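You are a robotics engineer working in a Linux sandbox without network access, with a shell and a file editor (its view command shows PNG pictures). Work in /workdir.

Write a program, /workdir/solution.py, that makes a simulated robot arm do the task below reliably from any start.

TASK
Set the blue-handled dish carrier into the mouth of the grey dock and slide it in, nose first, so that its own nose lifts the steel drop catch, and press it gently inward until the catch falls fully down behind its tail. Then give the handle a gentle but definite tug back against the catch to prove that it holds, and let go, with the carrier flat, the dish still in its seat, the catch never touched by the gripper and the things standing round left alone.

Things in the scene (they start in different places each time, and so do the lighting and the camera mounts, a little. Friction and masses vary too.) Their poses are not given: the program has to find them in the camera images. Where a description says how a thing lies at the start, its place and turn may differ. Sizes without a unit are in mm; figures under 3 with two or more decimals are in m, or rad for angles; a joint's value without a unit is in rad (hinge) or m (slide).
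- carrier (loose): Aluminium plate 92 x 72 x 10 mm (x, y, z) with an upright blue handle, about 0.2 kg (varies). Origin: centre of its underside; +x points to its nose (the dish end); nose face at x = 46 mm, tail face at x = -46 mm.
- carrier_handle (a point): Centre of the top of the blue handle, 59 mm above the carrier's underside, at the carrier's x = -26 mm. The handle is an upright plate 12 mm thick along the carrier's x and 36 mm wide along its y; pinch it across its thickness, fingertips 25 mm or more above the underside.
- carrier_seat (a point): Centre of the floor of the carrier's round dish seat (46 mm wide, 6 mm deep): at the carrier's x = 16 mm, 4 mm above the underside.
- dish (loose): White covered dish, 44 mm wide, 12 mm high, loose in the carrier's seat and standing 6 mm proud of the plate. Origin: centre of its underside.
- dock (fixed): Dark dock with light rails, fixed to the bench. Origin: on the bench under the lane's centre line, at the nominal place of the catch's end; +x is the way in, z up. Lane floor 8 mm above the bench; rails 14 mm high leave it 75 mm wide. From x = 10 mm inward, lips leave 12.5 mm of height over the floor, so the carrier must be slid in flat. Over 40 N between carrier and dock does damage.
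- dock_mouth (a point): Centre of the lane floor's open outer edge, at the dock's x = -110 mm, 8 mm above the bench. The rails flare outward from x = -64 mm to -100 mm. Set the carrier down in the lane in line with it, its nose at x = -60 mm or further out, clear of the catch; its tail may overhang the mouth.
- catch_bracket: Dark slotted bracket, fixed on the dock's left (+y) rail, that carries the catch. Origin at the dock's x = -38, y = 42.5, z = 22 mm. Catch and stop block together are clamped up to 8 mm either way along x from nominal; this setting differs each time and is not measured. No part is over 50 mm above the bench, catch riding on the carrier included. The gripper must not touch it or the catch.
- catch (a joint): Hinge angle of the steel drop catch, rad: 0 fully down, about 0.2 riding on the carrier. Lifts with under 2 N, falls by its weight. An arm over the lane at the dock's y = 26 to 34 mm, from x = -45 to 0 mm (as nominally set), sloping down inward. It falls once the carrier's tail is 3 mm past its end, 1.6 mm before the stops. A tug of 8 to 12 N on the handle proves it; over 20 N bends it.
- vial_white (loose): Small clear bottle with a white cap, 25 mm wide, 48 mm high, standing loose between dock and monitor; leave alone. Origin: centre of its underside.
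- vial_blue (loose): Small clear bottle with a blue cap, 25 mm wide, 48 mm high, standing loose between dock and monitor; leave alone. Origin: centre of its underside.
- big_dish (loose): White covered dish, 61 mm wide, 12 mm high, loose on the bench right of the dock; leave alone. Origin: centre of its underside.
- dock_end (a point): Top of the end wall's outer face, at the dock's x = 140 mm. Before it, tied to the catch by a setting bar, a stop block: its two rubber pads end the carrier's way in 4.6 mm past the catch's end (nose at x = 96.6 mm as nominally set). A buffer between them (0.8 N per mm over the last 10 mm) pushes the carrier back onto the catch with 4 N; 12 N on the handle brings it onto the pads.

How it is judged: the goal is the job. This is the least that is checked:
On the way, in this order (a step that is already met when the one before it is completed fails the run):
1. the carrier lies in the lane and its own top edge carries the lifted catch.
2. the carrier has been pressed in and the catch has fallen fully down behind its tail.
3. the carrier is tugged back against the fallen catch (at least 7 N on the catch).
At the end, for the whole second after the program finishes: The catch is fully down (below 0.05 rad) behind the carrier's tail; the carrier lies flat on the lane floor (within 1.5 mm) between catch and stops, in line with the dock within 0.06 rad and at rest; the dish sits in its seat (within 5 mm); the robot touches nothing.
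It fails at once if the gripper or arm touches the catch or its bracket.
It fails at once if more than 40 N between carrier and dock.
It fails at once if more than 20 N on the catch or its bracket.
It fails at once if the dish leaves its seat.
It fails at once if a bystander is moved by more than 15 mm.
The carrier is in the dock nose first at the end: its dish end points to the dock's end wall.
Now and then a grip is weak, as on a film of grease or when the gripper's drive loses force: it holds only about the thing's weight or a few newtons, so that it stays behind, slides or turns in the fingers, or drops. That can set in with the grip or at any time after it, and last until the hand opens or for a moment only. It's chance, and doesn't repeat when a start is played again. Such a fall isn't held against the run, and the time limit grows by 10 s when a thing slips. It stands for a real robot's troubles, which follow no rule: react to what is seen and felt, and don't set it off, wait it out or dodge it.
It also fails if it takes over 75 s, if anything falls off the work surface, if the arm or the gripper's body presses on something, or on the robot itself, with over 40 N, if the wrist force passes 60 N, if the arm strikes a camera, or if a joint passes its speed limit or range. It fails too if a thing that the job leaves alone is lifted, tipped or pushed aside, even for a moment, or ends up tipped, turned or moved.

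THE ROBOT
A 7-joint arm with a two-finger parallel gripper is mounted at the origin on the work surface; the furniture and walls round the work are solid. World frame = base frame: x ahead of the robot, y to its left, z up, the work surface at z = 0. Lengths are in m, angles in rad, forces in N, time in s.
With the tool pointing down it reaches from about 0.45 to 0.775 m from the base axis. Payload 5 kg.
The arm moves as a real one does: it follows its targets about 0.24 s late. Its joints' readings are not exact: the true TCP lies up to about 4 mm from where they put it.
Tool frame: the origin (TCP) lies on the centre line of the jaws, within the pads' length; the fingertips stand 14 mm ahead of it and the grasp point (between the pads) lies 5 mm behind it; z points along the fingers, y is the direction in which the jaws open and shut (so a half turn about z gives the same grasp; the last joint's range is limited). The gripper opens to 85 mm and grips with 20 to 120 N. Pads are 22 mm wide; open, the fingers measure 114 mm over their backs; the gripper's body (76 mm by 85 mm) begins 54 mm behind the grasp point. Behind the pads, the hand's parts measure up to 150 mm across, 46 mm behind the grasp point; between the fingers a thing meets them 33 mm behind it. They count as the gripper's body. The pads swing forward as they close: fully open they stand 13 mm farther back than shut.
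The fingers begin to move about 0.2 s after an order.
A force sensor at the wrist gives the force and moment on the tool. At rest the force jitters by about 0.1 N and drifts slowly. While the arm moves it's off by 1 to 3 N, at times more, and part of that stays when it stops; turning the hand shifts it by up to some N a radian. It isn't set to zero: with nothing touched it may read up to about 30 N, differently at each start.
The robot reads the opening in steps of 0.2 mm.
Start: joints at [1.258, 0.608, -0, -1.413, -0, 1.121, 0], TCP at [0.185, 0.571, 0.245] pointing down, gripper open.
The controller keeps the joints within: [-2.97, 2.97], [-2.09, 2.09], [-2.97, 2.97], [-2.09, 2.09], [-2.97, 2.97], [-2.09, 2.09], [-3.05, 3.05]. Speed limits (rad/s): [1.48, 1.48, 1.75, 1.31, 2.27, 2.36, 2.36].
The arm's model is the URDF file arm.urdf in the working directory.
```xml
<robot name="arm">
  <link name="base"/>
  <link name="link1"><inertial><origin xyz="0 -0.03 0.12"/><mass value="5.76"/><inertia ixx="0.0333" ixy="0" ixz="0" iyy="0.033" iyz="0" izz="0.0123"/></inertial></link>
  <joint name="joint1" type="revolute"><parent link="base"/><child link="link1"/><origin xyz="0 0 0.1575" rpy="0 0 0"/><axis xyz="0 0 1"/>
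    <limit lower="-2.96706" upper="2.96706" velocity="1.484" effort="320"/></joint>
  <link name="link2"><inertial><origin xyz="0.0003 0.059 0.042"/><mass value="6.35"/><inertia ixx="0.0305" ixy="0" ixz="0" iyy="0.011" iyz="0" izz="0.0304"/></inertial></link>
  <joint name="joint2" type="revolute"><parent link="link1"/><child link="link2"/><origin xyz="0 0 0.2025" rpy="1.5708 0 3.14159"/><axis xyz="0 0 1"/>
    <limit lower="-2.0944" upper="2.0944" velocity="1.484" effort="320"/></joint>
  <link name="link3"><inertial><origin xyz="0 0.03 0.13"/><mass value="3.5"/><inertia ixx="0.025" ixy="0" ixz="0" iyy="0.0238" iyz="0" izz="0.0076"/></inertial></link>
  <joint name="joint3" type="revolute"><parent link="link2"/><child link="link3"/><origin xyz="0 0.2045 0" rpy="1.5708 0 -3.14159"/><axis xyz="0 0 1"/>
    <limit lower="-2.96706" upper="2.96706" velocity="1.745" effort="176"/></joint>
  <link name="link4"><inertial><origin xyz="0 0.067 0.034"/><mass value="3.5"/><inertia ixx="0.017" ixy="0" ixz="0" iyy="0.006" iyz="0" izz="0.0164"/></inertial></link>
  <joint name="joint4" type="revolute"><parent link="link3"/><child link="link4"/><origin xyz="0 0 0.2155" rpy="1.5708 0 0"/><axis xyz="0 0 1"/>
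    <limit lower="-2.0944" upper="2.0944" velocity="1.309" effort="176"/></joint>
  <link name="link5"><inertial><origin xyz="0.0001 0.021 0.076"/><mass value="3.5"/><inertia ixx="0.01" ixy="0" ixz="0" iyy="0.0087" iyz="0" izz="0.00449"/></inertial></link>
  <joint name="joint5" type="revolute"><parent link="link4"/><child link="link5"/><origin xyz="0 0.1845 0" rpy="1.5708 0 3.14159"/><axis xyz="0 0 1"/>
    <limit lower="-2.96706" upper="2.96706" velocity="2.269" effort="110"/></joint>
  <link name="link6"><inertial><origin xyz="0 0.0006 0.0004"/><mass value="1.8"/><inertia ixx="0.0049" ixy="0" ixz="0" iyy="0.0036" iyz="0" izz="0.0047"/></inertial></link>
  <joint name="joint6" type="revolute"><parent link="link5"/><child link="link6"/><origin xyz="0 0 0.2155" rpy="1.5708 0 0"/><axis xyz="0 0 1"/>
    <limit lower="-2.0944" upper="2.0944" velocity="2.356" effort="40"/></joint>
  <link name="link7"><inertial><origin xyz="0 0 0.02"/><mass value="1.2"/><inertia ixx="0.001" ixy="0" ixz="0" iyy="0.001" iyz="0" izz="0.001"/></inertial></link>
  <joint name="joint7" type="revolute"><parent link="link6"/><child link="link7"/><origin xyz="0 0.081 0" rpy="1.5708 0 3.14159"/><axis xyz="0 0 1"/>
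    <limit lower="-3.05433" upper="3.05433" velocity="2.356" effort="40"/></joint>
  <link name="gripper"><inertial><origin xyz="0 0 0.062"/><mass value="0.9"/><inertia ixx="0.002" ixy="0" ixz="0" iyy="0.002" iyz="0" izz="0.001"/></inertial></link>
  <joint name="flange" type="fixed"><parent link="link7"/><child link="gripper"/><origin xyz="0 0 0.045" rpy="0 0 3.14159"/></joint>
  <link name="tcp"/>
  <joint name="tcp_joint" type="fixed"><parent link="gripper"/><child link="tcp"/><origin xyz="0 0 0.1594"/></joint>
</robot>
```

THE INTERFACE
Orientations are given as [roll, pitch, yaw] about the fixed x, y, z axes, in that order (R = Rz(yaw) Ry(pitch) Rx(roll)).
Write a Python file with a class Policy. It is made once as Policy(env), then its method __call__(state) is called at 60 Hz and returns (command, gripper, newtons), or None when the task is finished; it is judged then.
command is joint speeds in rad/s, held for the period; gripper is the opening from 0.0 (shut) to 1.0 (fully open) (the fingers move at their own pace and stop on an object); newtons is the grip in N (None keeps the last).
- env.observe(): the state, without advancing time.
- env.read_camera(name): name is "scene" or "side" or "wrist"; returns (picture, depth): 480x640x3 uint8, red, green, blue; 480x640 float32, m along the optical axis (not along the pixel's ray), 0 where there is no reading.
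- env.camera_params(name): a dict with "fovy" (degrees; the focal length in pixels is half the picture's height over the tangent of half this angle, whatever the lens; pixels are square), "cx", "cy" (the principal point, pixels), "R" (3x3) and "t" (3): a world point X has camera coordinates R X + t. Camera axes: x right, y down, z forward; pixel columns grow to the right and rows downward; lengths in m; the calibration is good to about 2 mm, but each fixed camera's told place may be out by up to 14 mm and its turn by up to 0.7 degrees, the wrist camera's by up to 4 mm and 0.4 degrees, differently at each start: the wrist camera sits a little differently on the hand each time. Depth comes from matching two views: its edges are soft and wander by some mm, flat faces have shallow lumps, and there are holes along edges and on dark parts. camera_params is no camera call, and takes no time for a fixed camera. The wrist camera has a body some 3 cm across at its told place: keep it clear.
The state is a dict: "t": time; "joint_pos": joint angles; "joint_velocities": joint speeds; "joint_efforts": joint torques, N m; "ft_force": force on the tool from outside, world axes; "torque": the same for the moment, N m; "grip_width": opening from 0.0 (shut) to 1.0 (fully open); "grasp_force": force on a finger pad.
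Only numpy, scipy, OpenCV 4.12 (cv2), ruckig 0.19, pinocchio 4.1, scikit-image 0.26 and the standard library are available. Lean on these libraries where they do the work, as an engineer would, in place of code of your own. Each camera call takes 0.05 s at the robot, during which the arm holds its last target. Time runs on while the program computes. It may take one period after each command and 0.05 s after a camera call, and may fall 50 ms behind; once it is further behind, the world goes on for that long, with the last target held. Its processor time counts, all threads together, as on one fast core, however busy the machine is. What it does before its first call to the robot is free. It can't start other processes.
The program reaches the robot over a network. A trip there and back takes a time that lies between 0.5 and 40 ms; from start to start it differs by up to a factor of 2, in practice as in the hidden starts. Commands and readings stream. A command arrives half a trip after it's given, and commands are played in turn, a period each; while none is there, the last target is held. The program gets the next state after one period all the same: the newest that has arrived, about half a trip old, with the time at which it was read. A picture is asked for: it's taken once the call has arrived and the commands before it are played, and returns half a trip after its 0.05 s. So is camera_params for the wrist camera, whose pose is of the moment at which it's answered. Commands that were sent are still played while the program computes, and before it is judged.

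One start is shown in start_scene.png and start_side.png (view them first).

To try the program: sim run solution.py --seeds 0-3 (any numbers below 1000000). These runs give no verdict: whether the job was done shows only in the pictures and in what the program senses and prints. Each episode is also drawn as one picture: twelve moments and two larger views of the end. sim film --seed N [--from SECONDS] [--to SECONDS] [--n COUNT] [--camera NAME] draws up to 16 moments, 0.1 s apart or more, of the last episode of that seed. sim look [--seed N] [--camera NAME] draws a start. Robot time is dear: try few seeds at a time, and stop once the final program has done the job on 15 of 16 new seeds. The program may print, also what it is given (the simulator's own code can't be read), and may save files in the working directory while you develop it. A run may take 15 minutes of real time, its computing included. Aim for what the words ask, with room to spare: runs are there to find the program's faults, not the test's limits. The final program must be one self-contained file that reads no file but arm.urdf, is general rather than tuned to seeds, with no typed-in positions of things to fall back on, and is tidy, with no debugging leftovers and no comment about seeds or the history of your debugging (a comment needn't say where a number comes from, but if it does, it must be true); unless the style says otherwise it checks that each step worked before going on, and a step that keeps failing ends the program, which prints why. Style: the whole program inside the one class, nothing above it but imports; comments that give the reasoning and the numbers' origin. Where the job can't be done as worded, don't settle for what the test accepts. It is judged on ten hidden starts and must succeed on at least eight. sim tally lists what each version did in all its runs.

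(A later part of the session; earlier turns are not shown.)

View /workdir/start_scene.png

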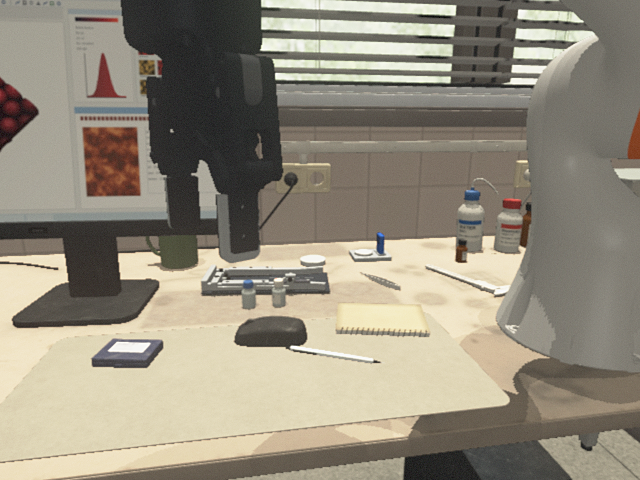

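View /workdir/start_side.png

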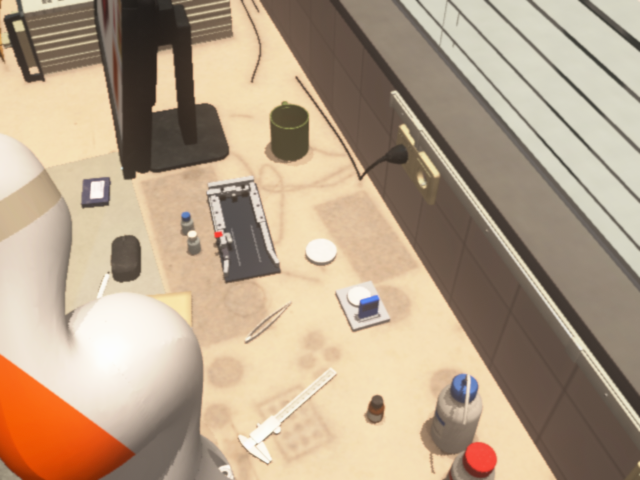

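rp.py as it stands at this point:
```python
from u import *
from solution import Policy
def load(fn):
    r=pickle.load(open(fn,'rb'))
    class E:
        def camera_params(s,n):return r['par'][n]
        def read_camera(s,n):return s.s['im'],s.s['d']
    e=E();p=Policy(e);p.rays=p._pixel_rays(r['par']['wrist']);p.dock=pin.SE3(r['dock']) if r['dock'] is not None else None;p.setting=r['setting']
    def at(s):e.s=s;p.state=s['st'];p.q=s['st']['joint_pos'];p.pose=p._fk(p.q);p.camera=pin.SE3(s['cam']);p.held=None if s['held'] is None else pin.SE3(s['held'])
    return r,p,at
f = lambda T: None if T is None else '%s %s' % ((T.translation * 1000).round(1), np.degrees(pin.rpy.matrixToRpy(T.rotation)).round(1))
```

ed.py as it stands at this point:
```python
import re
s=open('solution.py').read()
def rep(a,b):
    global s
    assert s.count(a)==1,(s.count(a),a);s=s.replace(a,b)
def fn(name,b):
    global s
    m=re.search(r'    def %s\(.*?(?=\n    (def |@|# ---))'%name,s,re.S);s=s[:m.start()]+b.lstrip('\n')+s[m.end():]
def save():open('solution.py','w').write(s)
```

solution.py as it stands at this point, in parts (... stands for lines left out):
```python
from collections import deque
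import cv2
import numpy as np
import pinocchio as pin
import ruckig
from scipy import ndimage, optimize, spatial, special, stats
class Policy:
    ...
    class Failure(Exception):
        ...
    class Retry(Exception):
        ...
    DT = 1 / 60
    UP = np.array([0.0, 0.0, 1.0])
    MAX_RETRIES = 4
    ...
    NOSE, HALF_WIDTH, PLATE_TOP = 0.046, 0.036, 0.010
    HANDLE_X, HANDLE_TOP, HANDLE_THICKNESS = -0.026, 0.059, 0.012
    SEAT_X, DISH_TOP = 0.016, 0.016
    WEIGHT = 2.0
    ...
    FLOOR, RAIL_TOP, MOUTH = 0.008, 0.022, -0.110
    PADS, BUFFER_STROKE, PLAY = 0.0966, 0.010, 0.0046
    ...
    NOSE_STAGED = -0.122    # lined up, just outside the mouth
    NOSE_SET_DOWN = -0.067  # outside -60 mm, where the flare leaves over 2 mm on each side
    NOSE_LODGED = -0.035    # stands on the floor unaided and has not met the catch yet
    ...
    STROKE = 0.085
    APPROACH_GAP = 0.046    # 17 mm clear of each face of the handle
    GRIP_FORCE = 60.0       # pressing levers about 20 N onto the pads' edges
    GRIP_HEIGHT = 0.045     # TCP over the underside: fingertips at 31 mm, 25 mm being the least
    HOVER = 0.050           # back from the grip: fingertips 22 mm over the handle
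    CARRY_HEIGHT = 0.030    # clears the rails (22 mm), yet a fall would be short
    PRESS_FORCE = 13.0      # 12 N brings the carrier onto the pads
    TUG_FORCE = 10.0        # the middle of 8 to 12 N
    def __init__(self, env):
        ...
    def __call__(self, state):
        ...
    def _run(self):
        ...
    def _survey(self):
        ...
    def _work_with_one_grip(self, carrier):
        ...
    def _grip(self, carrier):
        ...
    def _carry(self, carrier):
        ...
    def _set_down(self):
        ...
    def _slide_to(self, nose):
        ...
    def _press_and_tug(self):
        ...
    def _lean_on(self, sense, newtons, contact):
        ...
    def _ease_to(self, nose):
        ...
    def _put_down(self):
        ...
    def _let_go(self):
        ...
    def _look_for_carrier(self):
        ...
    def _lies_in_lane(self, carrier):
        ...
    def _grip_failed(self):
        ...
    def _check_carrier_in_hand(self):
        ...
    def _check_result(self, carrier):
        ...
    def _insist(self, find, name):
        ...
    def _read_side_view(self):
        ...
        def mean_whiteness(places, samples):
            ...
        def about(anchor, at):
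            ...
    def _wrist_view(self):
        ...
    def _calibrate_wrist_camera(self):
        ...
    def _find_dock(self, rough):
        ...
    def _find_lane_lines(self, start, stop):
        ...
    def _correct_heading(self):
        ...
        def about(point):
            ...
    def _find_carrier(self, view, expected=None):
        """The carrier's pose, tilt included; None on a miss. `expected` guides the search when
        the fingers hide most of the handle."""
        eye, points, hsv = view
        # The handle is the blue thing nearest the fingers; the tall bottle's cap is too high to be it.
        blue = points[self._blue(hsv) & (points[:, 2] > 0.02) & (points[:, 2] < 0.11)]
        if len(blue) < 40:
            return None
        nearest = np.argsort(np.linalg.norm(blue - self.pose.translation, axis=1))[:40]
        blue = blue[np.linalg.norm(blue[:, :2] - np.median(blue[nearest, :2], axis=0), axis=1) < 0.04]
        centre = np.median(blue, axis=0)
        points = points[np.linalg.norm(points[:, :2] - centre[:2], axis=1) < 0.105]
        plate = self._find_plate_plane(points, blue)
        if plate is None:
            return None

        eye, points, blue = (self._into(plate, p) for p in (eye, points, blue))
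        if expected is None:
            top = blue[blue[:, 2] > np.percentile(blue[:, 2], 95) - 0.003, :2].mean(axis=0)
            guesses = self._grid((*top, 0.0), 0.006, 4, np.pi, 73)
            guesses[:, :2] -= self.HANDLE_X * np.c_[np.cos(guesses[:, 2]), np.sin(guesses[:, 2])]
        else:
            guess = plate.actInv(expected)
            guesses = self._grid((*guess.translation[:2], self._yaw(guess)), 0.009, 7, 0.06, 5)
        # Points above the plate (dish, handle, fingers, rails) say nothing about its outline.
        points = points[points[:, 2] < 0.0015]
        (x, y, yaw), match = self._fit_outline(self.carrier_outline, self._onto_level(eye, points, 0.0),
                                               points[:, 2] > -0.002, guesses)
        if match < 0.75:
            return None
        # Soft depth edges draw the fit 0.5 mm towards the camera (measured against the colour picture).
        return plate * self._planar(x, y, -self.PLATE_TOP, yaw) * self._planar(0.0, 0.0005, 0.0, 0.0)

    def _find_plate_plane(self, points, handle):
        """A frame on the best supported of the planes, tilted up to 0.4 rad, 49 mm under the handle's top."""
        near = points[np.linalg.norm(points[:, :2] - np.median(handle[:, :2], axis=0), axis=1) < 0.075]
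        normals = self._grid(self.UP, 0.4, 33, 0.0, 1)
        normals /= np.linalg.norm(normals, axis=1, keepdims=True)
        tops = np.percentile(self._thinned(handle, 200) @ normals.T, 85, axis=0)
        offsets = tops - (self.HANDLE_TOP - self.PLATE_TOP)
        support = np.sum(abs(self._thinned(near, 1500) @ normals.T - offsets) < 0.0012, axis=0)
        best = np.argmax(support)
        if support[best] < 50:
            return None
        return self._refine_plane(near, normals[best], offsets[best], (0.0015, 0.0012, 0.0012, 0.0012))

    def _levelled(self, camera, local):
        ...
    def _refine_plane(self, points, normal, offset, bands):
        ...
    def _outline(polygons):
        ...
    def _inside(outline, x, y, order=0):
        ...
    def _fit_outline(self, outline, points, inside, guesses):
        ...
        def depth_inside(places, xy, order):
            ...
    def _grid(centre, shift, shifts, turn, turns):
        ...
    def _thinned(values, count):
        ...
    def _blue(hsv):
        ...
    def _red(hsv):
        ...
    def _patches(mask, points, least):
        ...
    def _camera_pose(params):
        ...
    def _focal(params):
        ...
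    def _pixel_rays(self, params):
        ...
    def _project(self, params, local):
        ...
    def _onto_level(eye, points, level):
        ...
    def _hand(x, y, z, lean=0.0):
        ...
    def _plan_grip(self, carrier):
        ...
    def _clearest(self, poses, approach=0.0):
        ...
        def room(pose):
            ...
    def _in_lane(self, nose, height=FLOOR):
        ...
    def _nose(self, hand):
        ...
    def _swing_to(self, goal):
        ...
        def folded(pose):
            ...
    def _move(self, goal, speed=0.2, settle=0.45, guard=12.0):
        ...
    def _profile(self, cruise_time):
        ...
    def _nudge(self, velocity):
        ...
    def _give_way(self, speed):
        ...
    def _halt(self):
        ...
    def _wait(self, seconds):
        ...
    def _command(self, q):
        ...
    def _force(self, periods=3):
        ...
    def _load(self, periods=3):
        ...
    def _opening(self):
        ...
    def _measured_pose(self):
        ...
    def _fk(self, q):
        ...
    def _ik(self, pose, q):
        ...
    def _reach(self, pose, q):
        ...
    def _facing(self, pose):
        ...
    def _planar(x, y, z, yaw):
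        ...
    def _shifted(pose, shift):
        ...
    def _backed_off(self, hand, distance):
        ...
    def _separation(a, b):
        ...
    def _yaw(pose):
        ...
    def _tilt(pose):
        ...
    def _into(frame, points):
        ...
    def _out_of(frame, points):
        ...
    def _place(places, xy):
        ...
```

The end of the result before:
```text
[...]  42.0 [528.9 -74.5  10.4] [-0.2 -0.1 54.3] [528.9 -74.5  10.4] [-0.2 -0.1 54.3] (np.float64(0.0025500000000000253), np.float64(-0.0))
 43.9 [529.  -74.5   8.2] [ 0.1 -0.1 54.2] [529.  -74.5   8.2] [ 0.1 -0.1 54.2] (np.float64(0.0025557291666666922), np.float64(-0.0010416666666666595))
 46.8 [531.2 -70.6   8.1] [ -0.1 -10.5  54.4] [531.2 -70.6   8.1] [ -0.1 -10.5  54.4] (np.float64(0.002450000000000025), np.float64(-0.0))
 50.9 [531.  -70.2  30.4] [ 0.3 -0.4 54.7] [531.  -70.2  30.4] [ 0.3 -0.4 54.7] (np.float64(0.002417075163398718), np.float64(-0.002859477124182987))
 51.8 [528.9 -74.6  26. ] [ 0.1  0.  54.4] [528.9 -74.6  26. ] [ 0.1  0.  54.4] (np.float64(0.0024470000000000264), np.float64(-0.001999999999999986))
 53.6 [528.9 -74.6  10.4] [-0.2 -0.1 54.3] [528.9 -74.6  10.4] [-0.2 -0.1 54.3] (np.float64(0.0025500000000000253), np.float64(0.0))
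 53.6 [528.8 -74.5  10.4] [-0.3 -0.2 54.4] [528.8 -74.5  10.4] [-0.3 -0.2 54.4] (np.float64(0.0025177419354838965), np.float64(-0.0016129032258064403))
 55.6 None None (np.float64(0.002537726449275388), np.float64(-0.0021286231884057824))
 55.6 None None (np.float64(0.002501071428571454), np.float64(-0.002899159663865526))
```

```bash
cd /workdir; cat > a.py <<'E'
from rp import *
r,p,at=load('d/r_310826.pkl');p.lens=r['par']['wrist']
for s in r['shots'][-2:]:
    at(s);e,P,h=p._wrist_view();C=p.pose*p.held;b=P[p._blue(h)]
    print(f(C.actInv(p._find_plate_plane(P,b))))
    L=p._into(C,P);k=np.hypot(L[:,0]+.026,L[:,1])<.075;print(np.histogram(L[k,2]*1000,np.arange(-11,21,2)),k.sum())
E
python3 a.py
```

```text
[-19.5 -38.5   7.5] [  5.5   4.1 -54.2]
(array([ 536, 6938,  618,  108,  179,  422,  935, 1641,  209,  547, 4460,  696, 1085, 1992,   43]), array([-11,  -9,  -7,  -5,  -3,  -1,   1,   3,   5,   7,   9,  11,  13,  15,  17,  19])) 29543
[-21.2 -43.7   6.7] [  4.9   3.6 -54.2]
(array([ 534, 6998,  588,  114,  157,  427, 1000, 1597,  204,  528, 4475,  690, 1052, 2008,   47]), array([-11,  -9,  -7,  -5,  -3,  -1,   1,   3,   5,   7,   9,  11,  13,  15,  17,  19])) 29638
```

```bash
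cd /workdir; cat > a.py <<'E'
from ed import *
rep('''        support = np.sum(abs(self._thinned(near, 1500) @ normals.T - offsets) < 0.0012, axis=0)
''','''        # A plane that merely cuts across other faces has as many points beside it as on it.
        gaps = abs(self._thinned(near, 2000) @ normals.T - offsets)
        support = 2 * np.sum(gaps < 0.0014, axis=0) - np.sum(gaps < 0.0028, axis=0)
''')
rep("Soft depth edges draw the fit 0.5 mm towards","Soft depth edges draw the fit 0.5 mm towards")
save()
from rp import *
r,p,at=load('d/r_310826.pkl');p.lens=r['par']['wrist']
for s in r['shots'][3:]:
    at(s);v=p._wrist_view();c=p._find_carrier(v,None if p.held is None else p.pose*p.held);print(' %.1f'%s['st']['t'],f(c),f(p._find_carrier(v)))
E
python3 a.py | tee o.txt; grep -q None o.txt || (cat solution.py tail.py > dev.py; sim run dev.py --seeds 1-2; python3 tr.py 2)
```

View /workdir/m.png

```text
 8.0 [ 427.  -254.4   -0.2] [-0.   0.2 29.9] [ 427.  -254.4   -0.2] [-0.   0.2 29.9]
 9.2 [ 427.  -254.1   -0.2] [-0.   0.3 29.5] [ 427.  -254.1   -0.2] [-0.   0.3 29.5]
 15.0 [ 427.2 -253.8   -0. ] [ 0.   0.1 29.6] [ 427.2 -253.8   -0. ] [ 0.   0.1 29.6]
 20.4 [ 427.1 -253.6   -0. ] [ 0.   0.2 29.7] [ 427.1 -253.6   -0. ] [ 0.   0.2 29.7]
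 24.3 [ 426.7 -253.7   29.6] [ 0.1 -0.  29.8] [ 426.7 -253.7   29.6] [ 0.1 -0.  29.8]
 25.7 [ 421.2 -225.1   29.9] [ 0.  -0.  54.4] [ 421.2 -225.1   29.9] [ 0.  -0.  54.4]
 28.0 [ 496.8 -119.5   30. ] [-0.   0.  54.3] [ 496.8 -119.5   30. ] [-0.   0.  54.3]
 29.4 [528.7 -74.8  25.9] [ 0.  -0.  54.4] [528.7 -74.8  25.9] [ 0.  -0.  54.4]
 31.2 [529.  -74.4  10.4] [-0.2 -0.1 54.5] [529.  -74.4  10.4] [-0.2 -0.1 54.5]
 33.3 [529.  -74.4   7.9] [ 0.1 -0.1 54.3] [529.  -74.4   7.9] [ 0.1 -0.1 54.3]
 33.3 [529.  -74.4   7.8] [ 0.  -0.1 54.5] [529.  -74.4   7.8] [ 0.  -0.1 54.5]
 35.1 [528.7 -74.6   7. ] [-0.3 -9.6 54.9] [528.7 -74.6   7. ] [-0.3 -9.6 54.9]
 39.3 [528.8 -74.3  30.9] [ 0.2 -0.6 55.1] [528.8 -74.3  30.9] [ 0.2 -0.6 55.1]
 40.2 [528.8 -74.6  26.1] [ 0.   0.  54.5] [528.8 -74.6  26.1] [ 0.   0.  54.5]
 42.0 [528.9 -74.5  10.4] [-0.2 -0.1 54.3] [528.9 -74.5  10.4] [-0.2 -0.1 54.3]
 43.9 [529.  -74.5   8.2] [ 0.1 -0.1 54.2] [529.  -74.5   8.2] [ 0.1 -0.1 54.2]
 46.8 [531.2 -70.6   8.1] [ -0.1 -10.5  54.4] [531.2 -70.6   8.1] [ -0.1 -10.5  54.4]
 50.9 [531.  -70.2  30.4] [ 0.3 -0.4 54.7] [531.  -70.2  30.4] [ 0.3 -0.4 54.7]
 51.8 [528.9 -74.6  26. ] [ 0.1  0.  54.4] [528.9 -74.6  26. ] [ 0.1  0.  54.4]
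 53.6 [528.9 -74.6  10.4] [-0.2 -0.1 54.3] [528.9 -74.6  10.4] [-0.2 -0.1 54.3]
 53.6 [528.8 -74.5  10.4] [-0.3 -0.2 54.4] [528.8 -74.5  10.4] [-0.3 -0.2 54.4]
 55.6 [528.8 -74.5   8.2] [ 0.1 -0.1 54.2] [528.8 -74.5   8.2] [ 0.1 -0.1 54.2]
 55.6 [528.9 -74.5   8.2] [ 0.  -0.1 54.2] [528.9 -74.5   8.2] [ 0.  -0.1 54.2]
seed 1: ran (54.48 s, 0.86 s of it while the program computed)
  peaks (forces smoothed over 0.04 s; joint_speed as a share of its limit): {'wrist_N': 15.4, 'joint_speed': 0.6}
  printed:
    8.4 dock [-318.6   -22.49   -0.14] [ -0.04   0.2  -24.5 ]
    12.7 dock [-318.58  -21.85   29.77] [  0.18  -0.04 -24.2 ] | d [-0.18  0.54  0.05] [ 0.17 -0.05  0.3 ]
    14.1 dock [-298.82   -0.07   29.9 ] [-0.05 -0.05 -0.25] | d [-0.1  -0.05 -0.04] [-0.07 -0.05 -0.12]
    16.3 dock [-168.37    0.01   29.93] [0.01 0.   0.02] | d [-0.07 -0.06 -0.01] [0.   0.   0.02]
    17.8 dock [-113.16    0.13   25.96] [ 0.05  0.02 -0.07] | d [0.15 0.04 0.02] [ 0.04  0.01 -0.07]
    20.1 dock [-112.92   -0.1    10.44] [-0.28 -0.17 -0.06] | d [ 0.14 -0.19 -0.03] [-0.29 -0.17 -0.06]
    22.1 dock [-112.9     0.01    7.89] [ 0.03 -0.08 -0.11] | d [0.1  0.16 0.09] [ 0.31  0.08 -0.04]
    26.2 dock [-80.88  -0.06   7.8 ] [ 0.03  0.17 -0.66]
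    52.9 dock [42.83 -0.26  7.96] [-0.14  0.18  0.03]
    Done: the carrier is docked and the catch held the tug.
    /workdir/d/r_310826.pkl setting -2.4
seed 2: ran (14.02 s, 0.45 s of it while the program computed)
  peaks (forces smoothed over 0.04 s; joint_speed as a share of its limit): {'wrist_N': 11.48, 'joint_speed': 0.6}
  printed:
    7.8 dock [-165.48  -98.07    0.08] [ -0.09   0.06 -30.6 ]
    12.1 dock [-165.63  -97.92   29.7 ] [  0.1   -0.15 -30.53] | d [-0.14  0.05 -0.03] [ 0.1  -0.16  0.07]
    Stopped: a move would leave the arm's reach
    /workdir/d/r_310826.pkl setting 1.9
seed 1 drawn, picture: /workdir/pics/film_5_1.png
seed 2 drawn, picture: /workdir/pics/film_5_2.png
2 run
```

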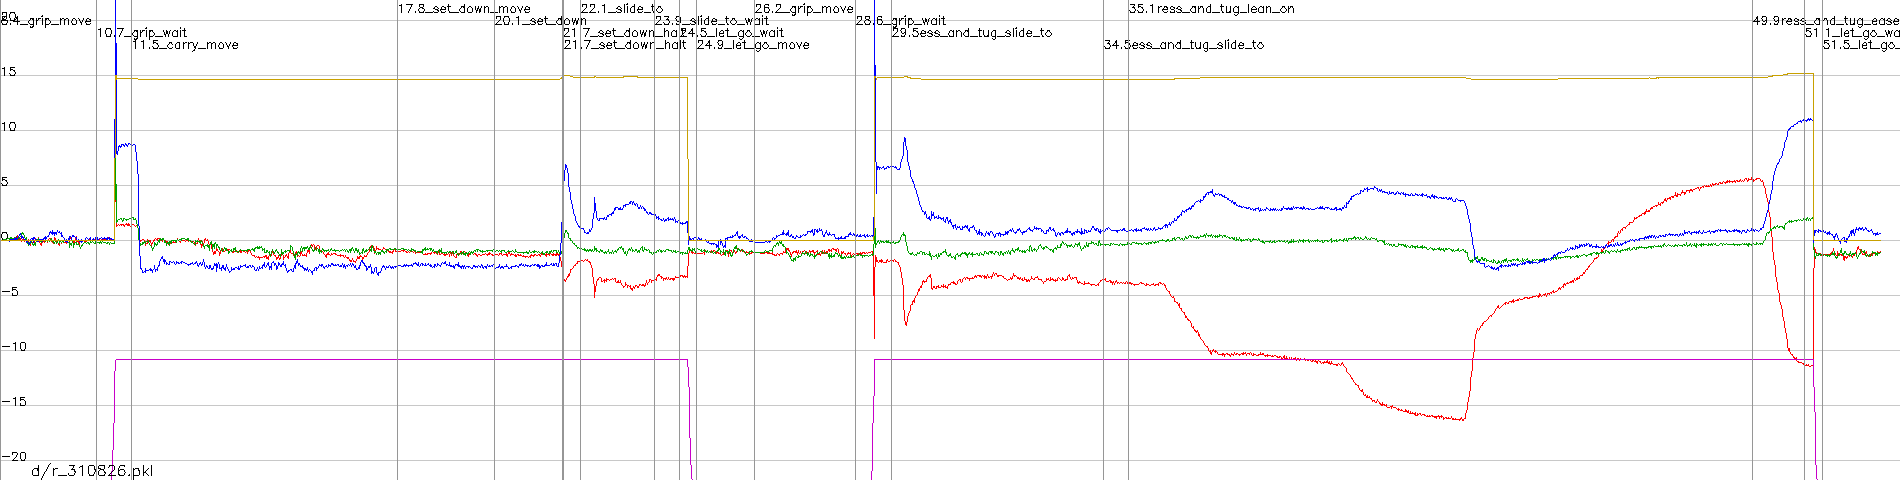

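```bash
cd /workdir; python3 tr.py 1 35 51.6 15
```

View /workdir/pics/film_5_1.png

```text
35.08 [81.15  0.    0.12] [80.89  0.1   0.06] [-4.  -0.2  0.7] 10.9 58 ['_wait']
35.33 [82.65  0.    0.12] [81.25  0.11  0.07] [-4.  -0.4  1. ] 10.9 58 ['_lean_on']
35.58 [84.15  0.    0.12] [82.44  0.1   0.05] [-4.  -0.2  0.9] 10.9 58 ['_lean_on']
35.83 [85.65  0.    0.12] [83.87  0.1   0.04] [-3.9 -0.1  1. ] 10.9 58 ['_lean_on']
36.08 [87.15  0.    0.12] [85.31  0.08  0.05] [-4.8 -0.1  1.6] 10.9 58 ['_lean_on']
36.33 [88.65  0.    0.12] [86.71  0.09  0.04] [-6.3  0.1  2.3] 10.9 59 ['_lean_on']
36.58 [90.15  0.    0.12] [88.1   0.07  0.06] [-7.6  0.2  3.1] 10.9 59 ['_lean_on']
36.83 [91.65  0.    0.14] [89.52  0.09  0.05] [-9.1  0.4  3.6] 10.9 59 ['_lean_on']
37.08 [92.72  0.    0.16] [90.9   0.1   0.05] [-10.1   0.2   4.5] 10.9 59 ['_lean_on']
37.33 [92.92  0.    0.19] [91.78  0.1   0.05] [-10.5   0.3   4.1] 10.9 59 ['_lean_on']
37.58 [93.12  0.    0.2 ] [92.09  0.12  0.05] [-10.5   0.1   3.3] 10.9 59 ['_lean_on']
37.83 [93.31  0.    0.21] [92.32  0.11  0.05] [-10.4   0.    3.1] 10.9 59 ['_lean_on']
38.08 [93.51  0.    0.22] [92.53  0.11  0.08] [-10.4   0.    2.8] 10.9 59 ['_lean_on']
38.33 [93.7   0.    0.22] [92.69  0.13  0.07] [-10.5  -0.2   2.7] 10.9 59 ['_lean_on']
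38.58 [93.9   0.    0.23] [92.86  0.11  0.06] [-10.5  -0.2   2.9] 10.9 59 ['_lean_on']
38.83 [94.08  0.    0.23] [93.07  0.1   0.08] [-10.6  -0.1   2.9] 10.9 59 ['_lean_on']
39.08 [94.27  0.    0.24] [93.23  0.12  0.07] [-10.9  -0.1   3. ] 10.9 59 ['_lean_on']
39.33 [94.45  0.    0.25] [93.41  0.13  0.07] [-10.9  -0.    2.8] 10.9 59 ['_lean_on']
39.58 [94.63  0.    0.25] [93.58  0.1   0.09] [-11.    0.    2.9] 10.9 59 ['_lean_on']
39.83 [94.8   0.    0.26] [93.74  0.1   0.09] [-11.2  -0.1   2.9] 10.9 59 ['_lean_on']
40.08 [94.97  0.    0.26] [93.89  0.1   0.09] [-11.3   0.    2.8] 10.9 59 ['_lean_on']
40.33 [95.13  0.    0.27] [94.01  0.12  0.1 ] [-12.2   0.2   3.5] 10.9 59 ['_lean_on']
40.58 [95.25  0.    0.29] [94.06  0.1   0.1 ] [-13.6   0.1   4.2] 10.9 59 ['_lean_on']
40.83 [95.34  0.    0.32] [94.12  0.11  0.11] [-14.4   0.1   4.7] 10.9 59 ['_lean_on']
41.08 [95.4   0.    0.36] [94.15  0.06  0.15] [-15.   -0.    4.6] 10.9 59 ['_lean_on']
41.33 [95.46  0.    0.38] [94.17  0.06  0.16] [-15.3  -0.4   4.3] 10.9 59 ['_lean_on']
41.58 [95.51  0.    0.41] [94.19  0.03  0.19] [-15.5  -0.4   4.2] 10.9 59 ['_lean_on']
41.83 [95.55  0.    0.44] [94.23  0.06  0.19] [-15.8  -0.6   4.1] 10.9 59 ['_lean_on']
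42.08 [95.58  0.    0.46] [94.25  0.05  0.21] [-15.9  -0.7   4.2] 10.9 59 ['_lean_on']
42.33 [95.61  0.    0.48] [94.27  0.04  0.25] [-16.   -0.8   3.8] 10.9 59 ['_lean_on']
42.58 [95.63  0.    0.5 ] [94.26  0.03  0.26] [-16.2  -1.    3.8] 10.9 59 ['_lean_on']
42.83 [95.65  0.    0.52] [94.28  0.03  0.27] [-16.3  -1.    3.5] 10.9 59 ['_lean_on']
43.08 [94.96  0.    0.54] [94.29  0.06  0.26] [-15.9  -1.1   3.2] 10.9 59 ['_lean_on']
43.33 [93.46  0.    0.53] [93.98  0.05  0.29] [-8.3 -1.7 -2. ] 10.9 58 ['_lean_on']
43.58 [91.96  0.    0.48] [92.78  0.07  0.29] [-7.3 -1.9 -2.4] 10.9 58 ['_lean_on']
43.83 [91.04  0.    0.43] [91.4   0.08  0.26] [-6.1 -2.1 -2.5] 10.9 58 ['_lean_on']
44.08 [90.79  0.    0.38] [90.65  0.06  0.24] [-5.8 -1.9 -2.4] 10.9 58 ['_lean_on']
44.33 [90.54  0.    0.33] [90.31  0.06  0.19] [-5.5 -1.8 -2.2] 10.9 58 ['_lean_on']
44.58 [90.29  0.    0.28] [90.07  0.07  0.15] [-5.3 -1.9 -2.2] 10.9 58 ['_lean_on']
44.83 [90.04  0.    0.24] [89.89  0.08  0.12] [-5.1 -1.8 -1.9] 10.9 58 ['_lean_on']
45.08 [89.79  0.    0.2 ] [89.63  0.06  0.08] [-4.8 -1.7 -1.8] 10.9 59 ['_lean_on']
45.33 [89.54  0.    0.16] [89.44  0.06  0.07] [-4.4 -1.6 -1.2] 10.9 59 ['_lean_on']
45.58 [89.29  0.    0.13] [89.24  0.05  0.06] [-3.9 -1.6 -0.7] 10.9 59 ['_lean_on']
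45.83 [89.04  0.    0.11] [89.07  0.05  0.05] [-3.2 -1.5 -0.6] 10.9 59 ['_lean_on']
46.08 [88.79  0.    0.09] [88.9   0.05  0.04] [-2.1 -1.3 -0.6] 10.9 59 ['_lean_on']
46.33 [88.57  0.    0.06] [88.78  0.05  0.04] [-0.9 -1.  -0.6] 10.9 59 ['_lean_on']
46.58 [88.37  0.    0.04] [88.66  0.05  0.05] [-0.1 -1.1 -0.4] 10.9 59 ['_lean_on']
46.83 [88.21  0.    0.02] [88.52  0.04  0.04] [ 1.2 -0.8 -0.2] 10.9 59 ['_lean_on']
47.08 [88.07  0.    0.  ] [88.47  0.02  0.07] [ 2.  -0.7 -0.1] 10.9 59 ['_lean_on']
47.33 [87.95  0.   -0.01] [88.39  0.04  0.06] [ 2.4 -0.7  0.3] 10.9 59 ['_lean_on']
47.58 [87.85  0.   -0.02] [88.32  0.04  0.06] [ 3.1 -0.5  0.3] 10.9 59 ['_lean_on']
47.83 [87.77  0.   -0.03] [88.28  0.04  0.06] [ 3.5 -0.6  0.5] 10.9 59 ['_lean_on']
48.08 [87.7   0.   -0.04] [88.23  0.03  0.05] [ 4.  -0.5  0.5] 10.9 59 ['_lean_on']
48.33 [87.65  0.   -0.05] [88.21  0.04  0.06] [ 4.5 -0.6  0.6] 10.9 59 ['_lean_on']
48.58 [87.6   0.   -0.05] [88.21  0.05  0.08] [ 4.8 -0.5  0.6] 10.9 59 ['_lean_on']
48.83 [87.56  0.   -0.05] [88.15  0.05  0.06] [ 5.  -0.3  0.8] 10.9 59 ['_lean_on']
49.08 [87.53  0.   -0.06] [88.16  0.04  0.09] [ 5.2 -0.4  0.8] 10.9 59 ['_lean_on']
49.33 [87.51  0.   -0.06] [88.11  0.04  0.06] [ 5.4 -0.4  0.8] 10.9 59 ['_lean_on']
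49.58 [87.48  0.   -0.06] [88.12  0.03  0.08] [ 5.5 -0.4  0.8] 10.9 59 ['_lean_on']
49.83 [87.46  0.   -0.06] [88.1   0.02  0.09] [ 5.5 -0.5  0.8] 10.9 59 ['_lean_on']
50.08 [87.79  0.   -0.06] [88.09  0.03  0.07] [ 5.4 -0.4  0.9] 10.9 59 ['_move']
50.33 [89.1   0.   -0.06] [88.27  0.1   0.08] [-0.1  1.1  4.8] 10.9 60 ['_move']
50.58 [89.69  0.   -0.06] [88.73  0.1   0.01] [-6.8  1.3  7.9] 10.9 60 ['_move']
50.83 [89.7   0.   -0.06] [88.92  0.1  -0.01] [-10.6   1.7  10.4] 10.9 60 ['_move']
51.08 [89.7   0.   -0.06] [88.97  0.09  0.  ] [-11.3   1.9  10.9] 10.9 61 ['_move']
51.33 [89.7   0.   -0.06] [89.2   0.03 -0.07] [-0.7 -1.5  0.8] 14.4 0 ['_wait']
51.58 [89.7   0.    0.19] [89.68 -0.01 -0.08] [-1.4 -1.4  0.8] 45.9 0 ['_move']
```

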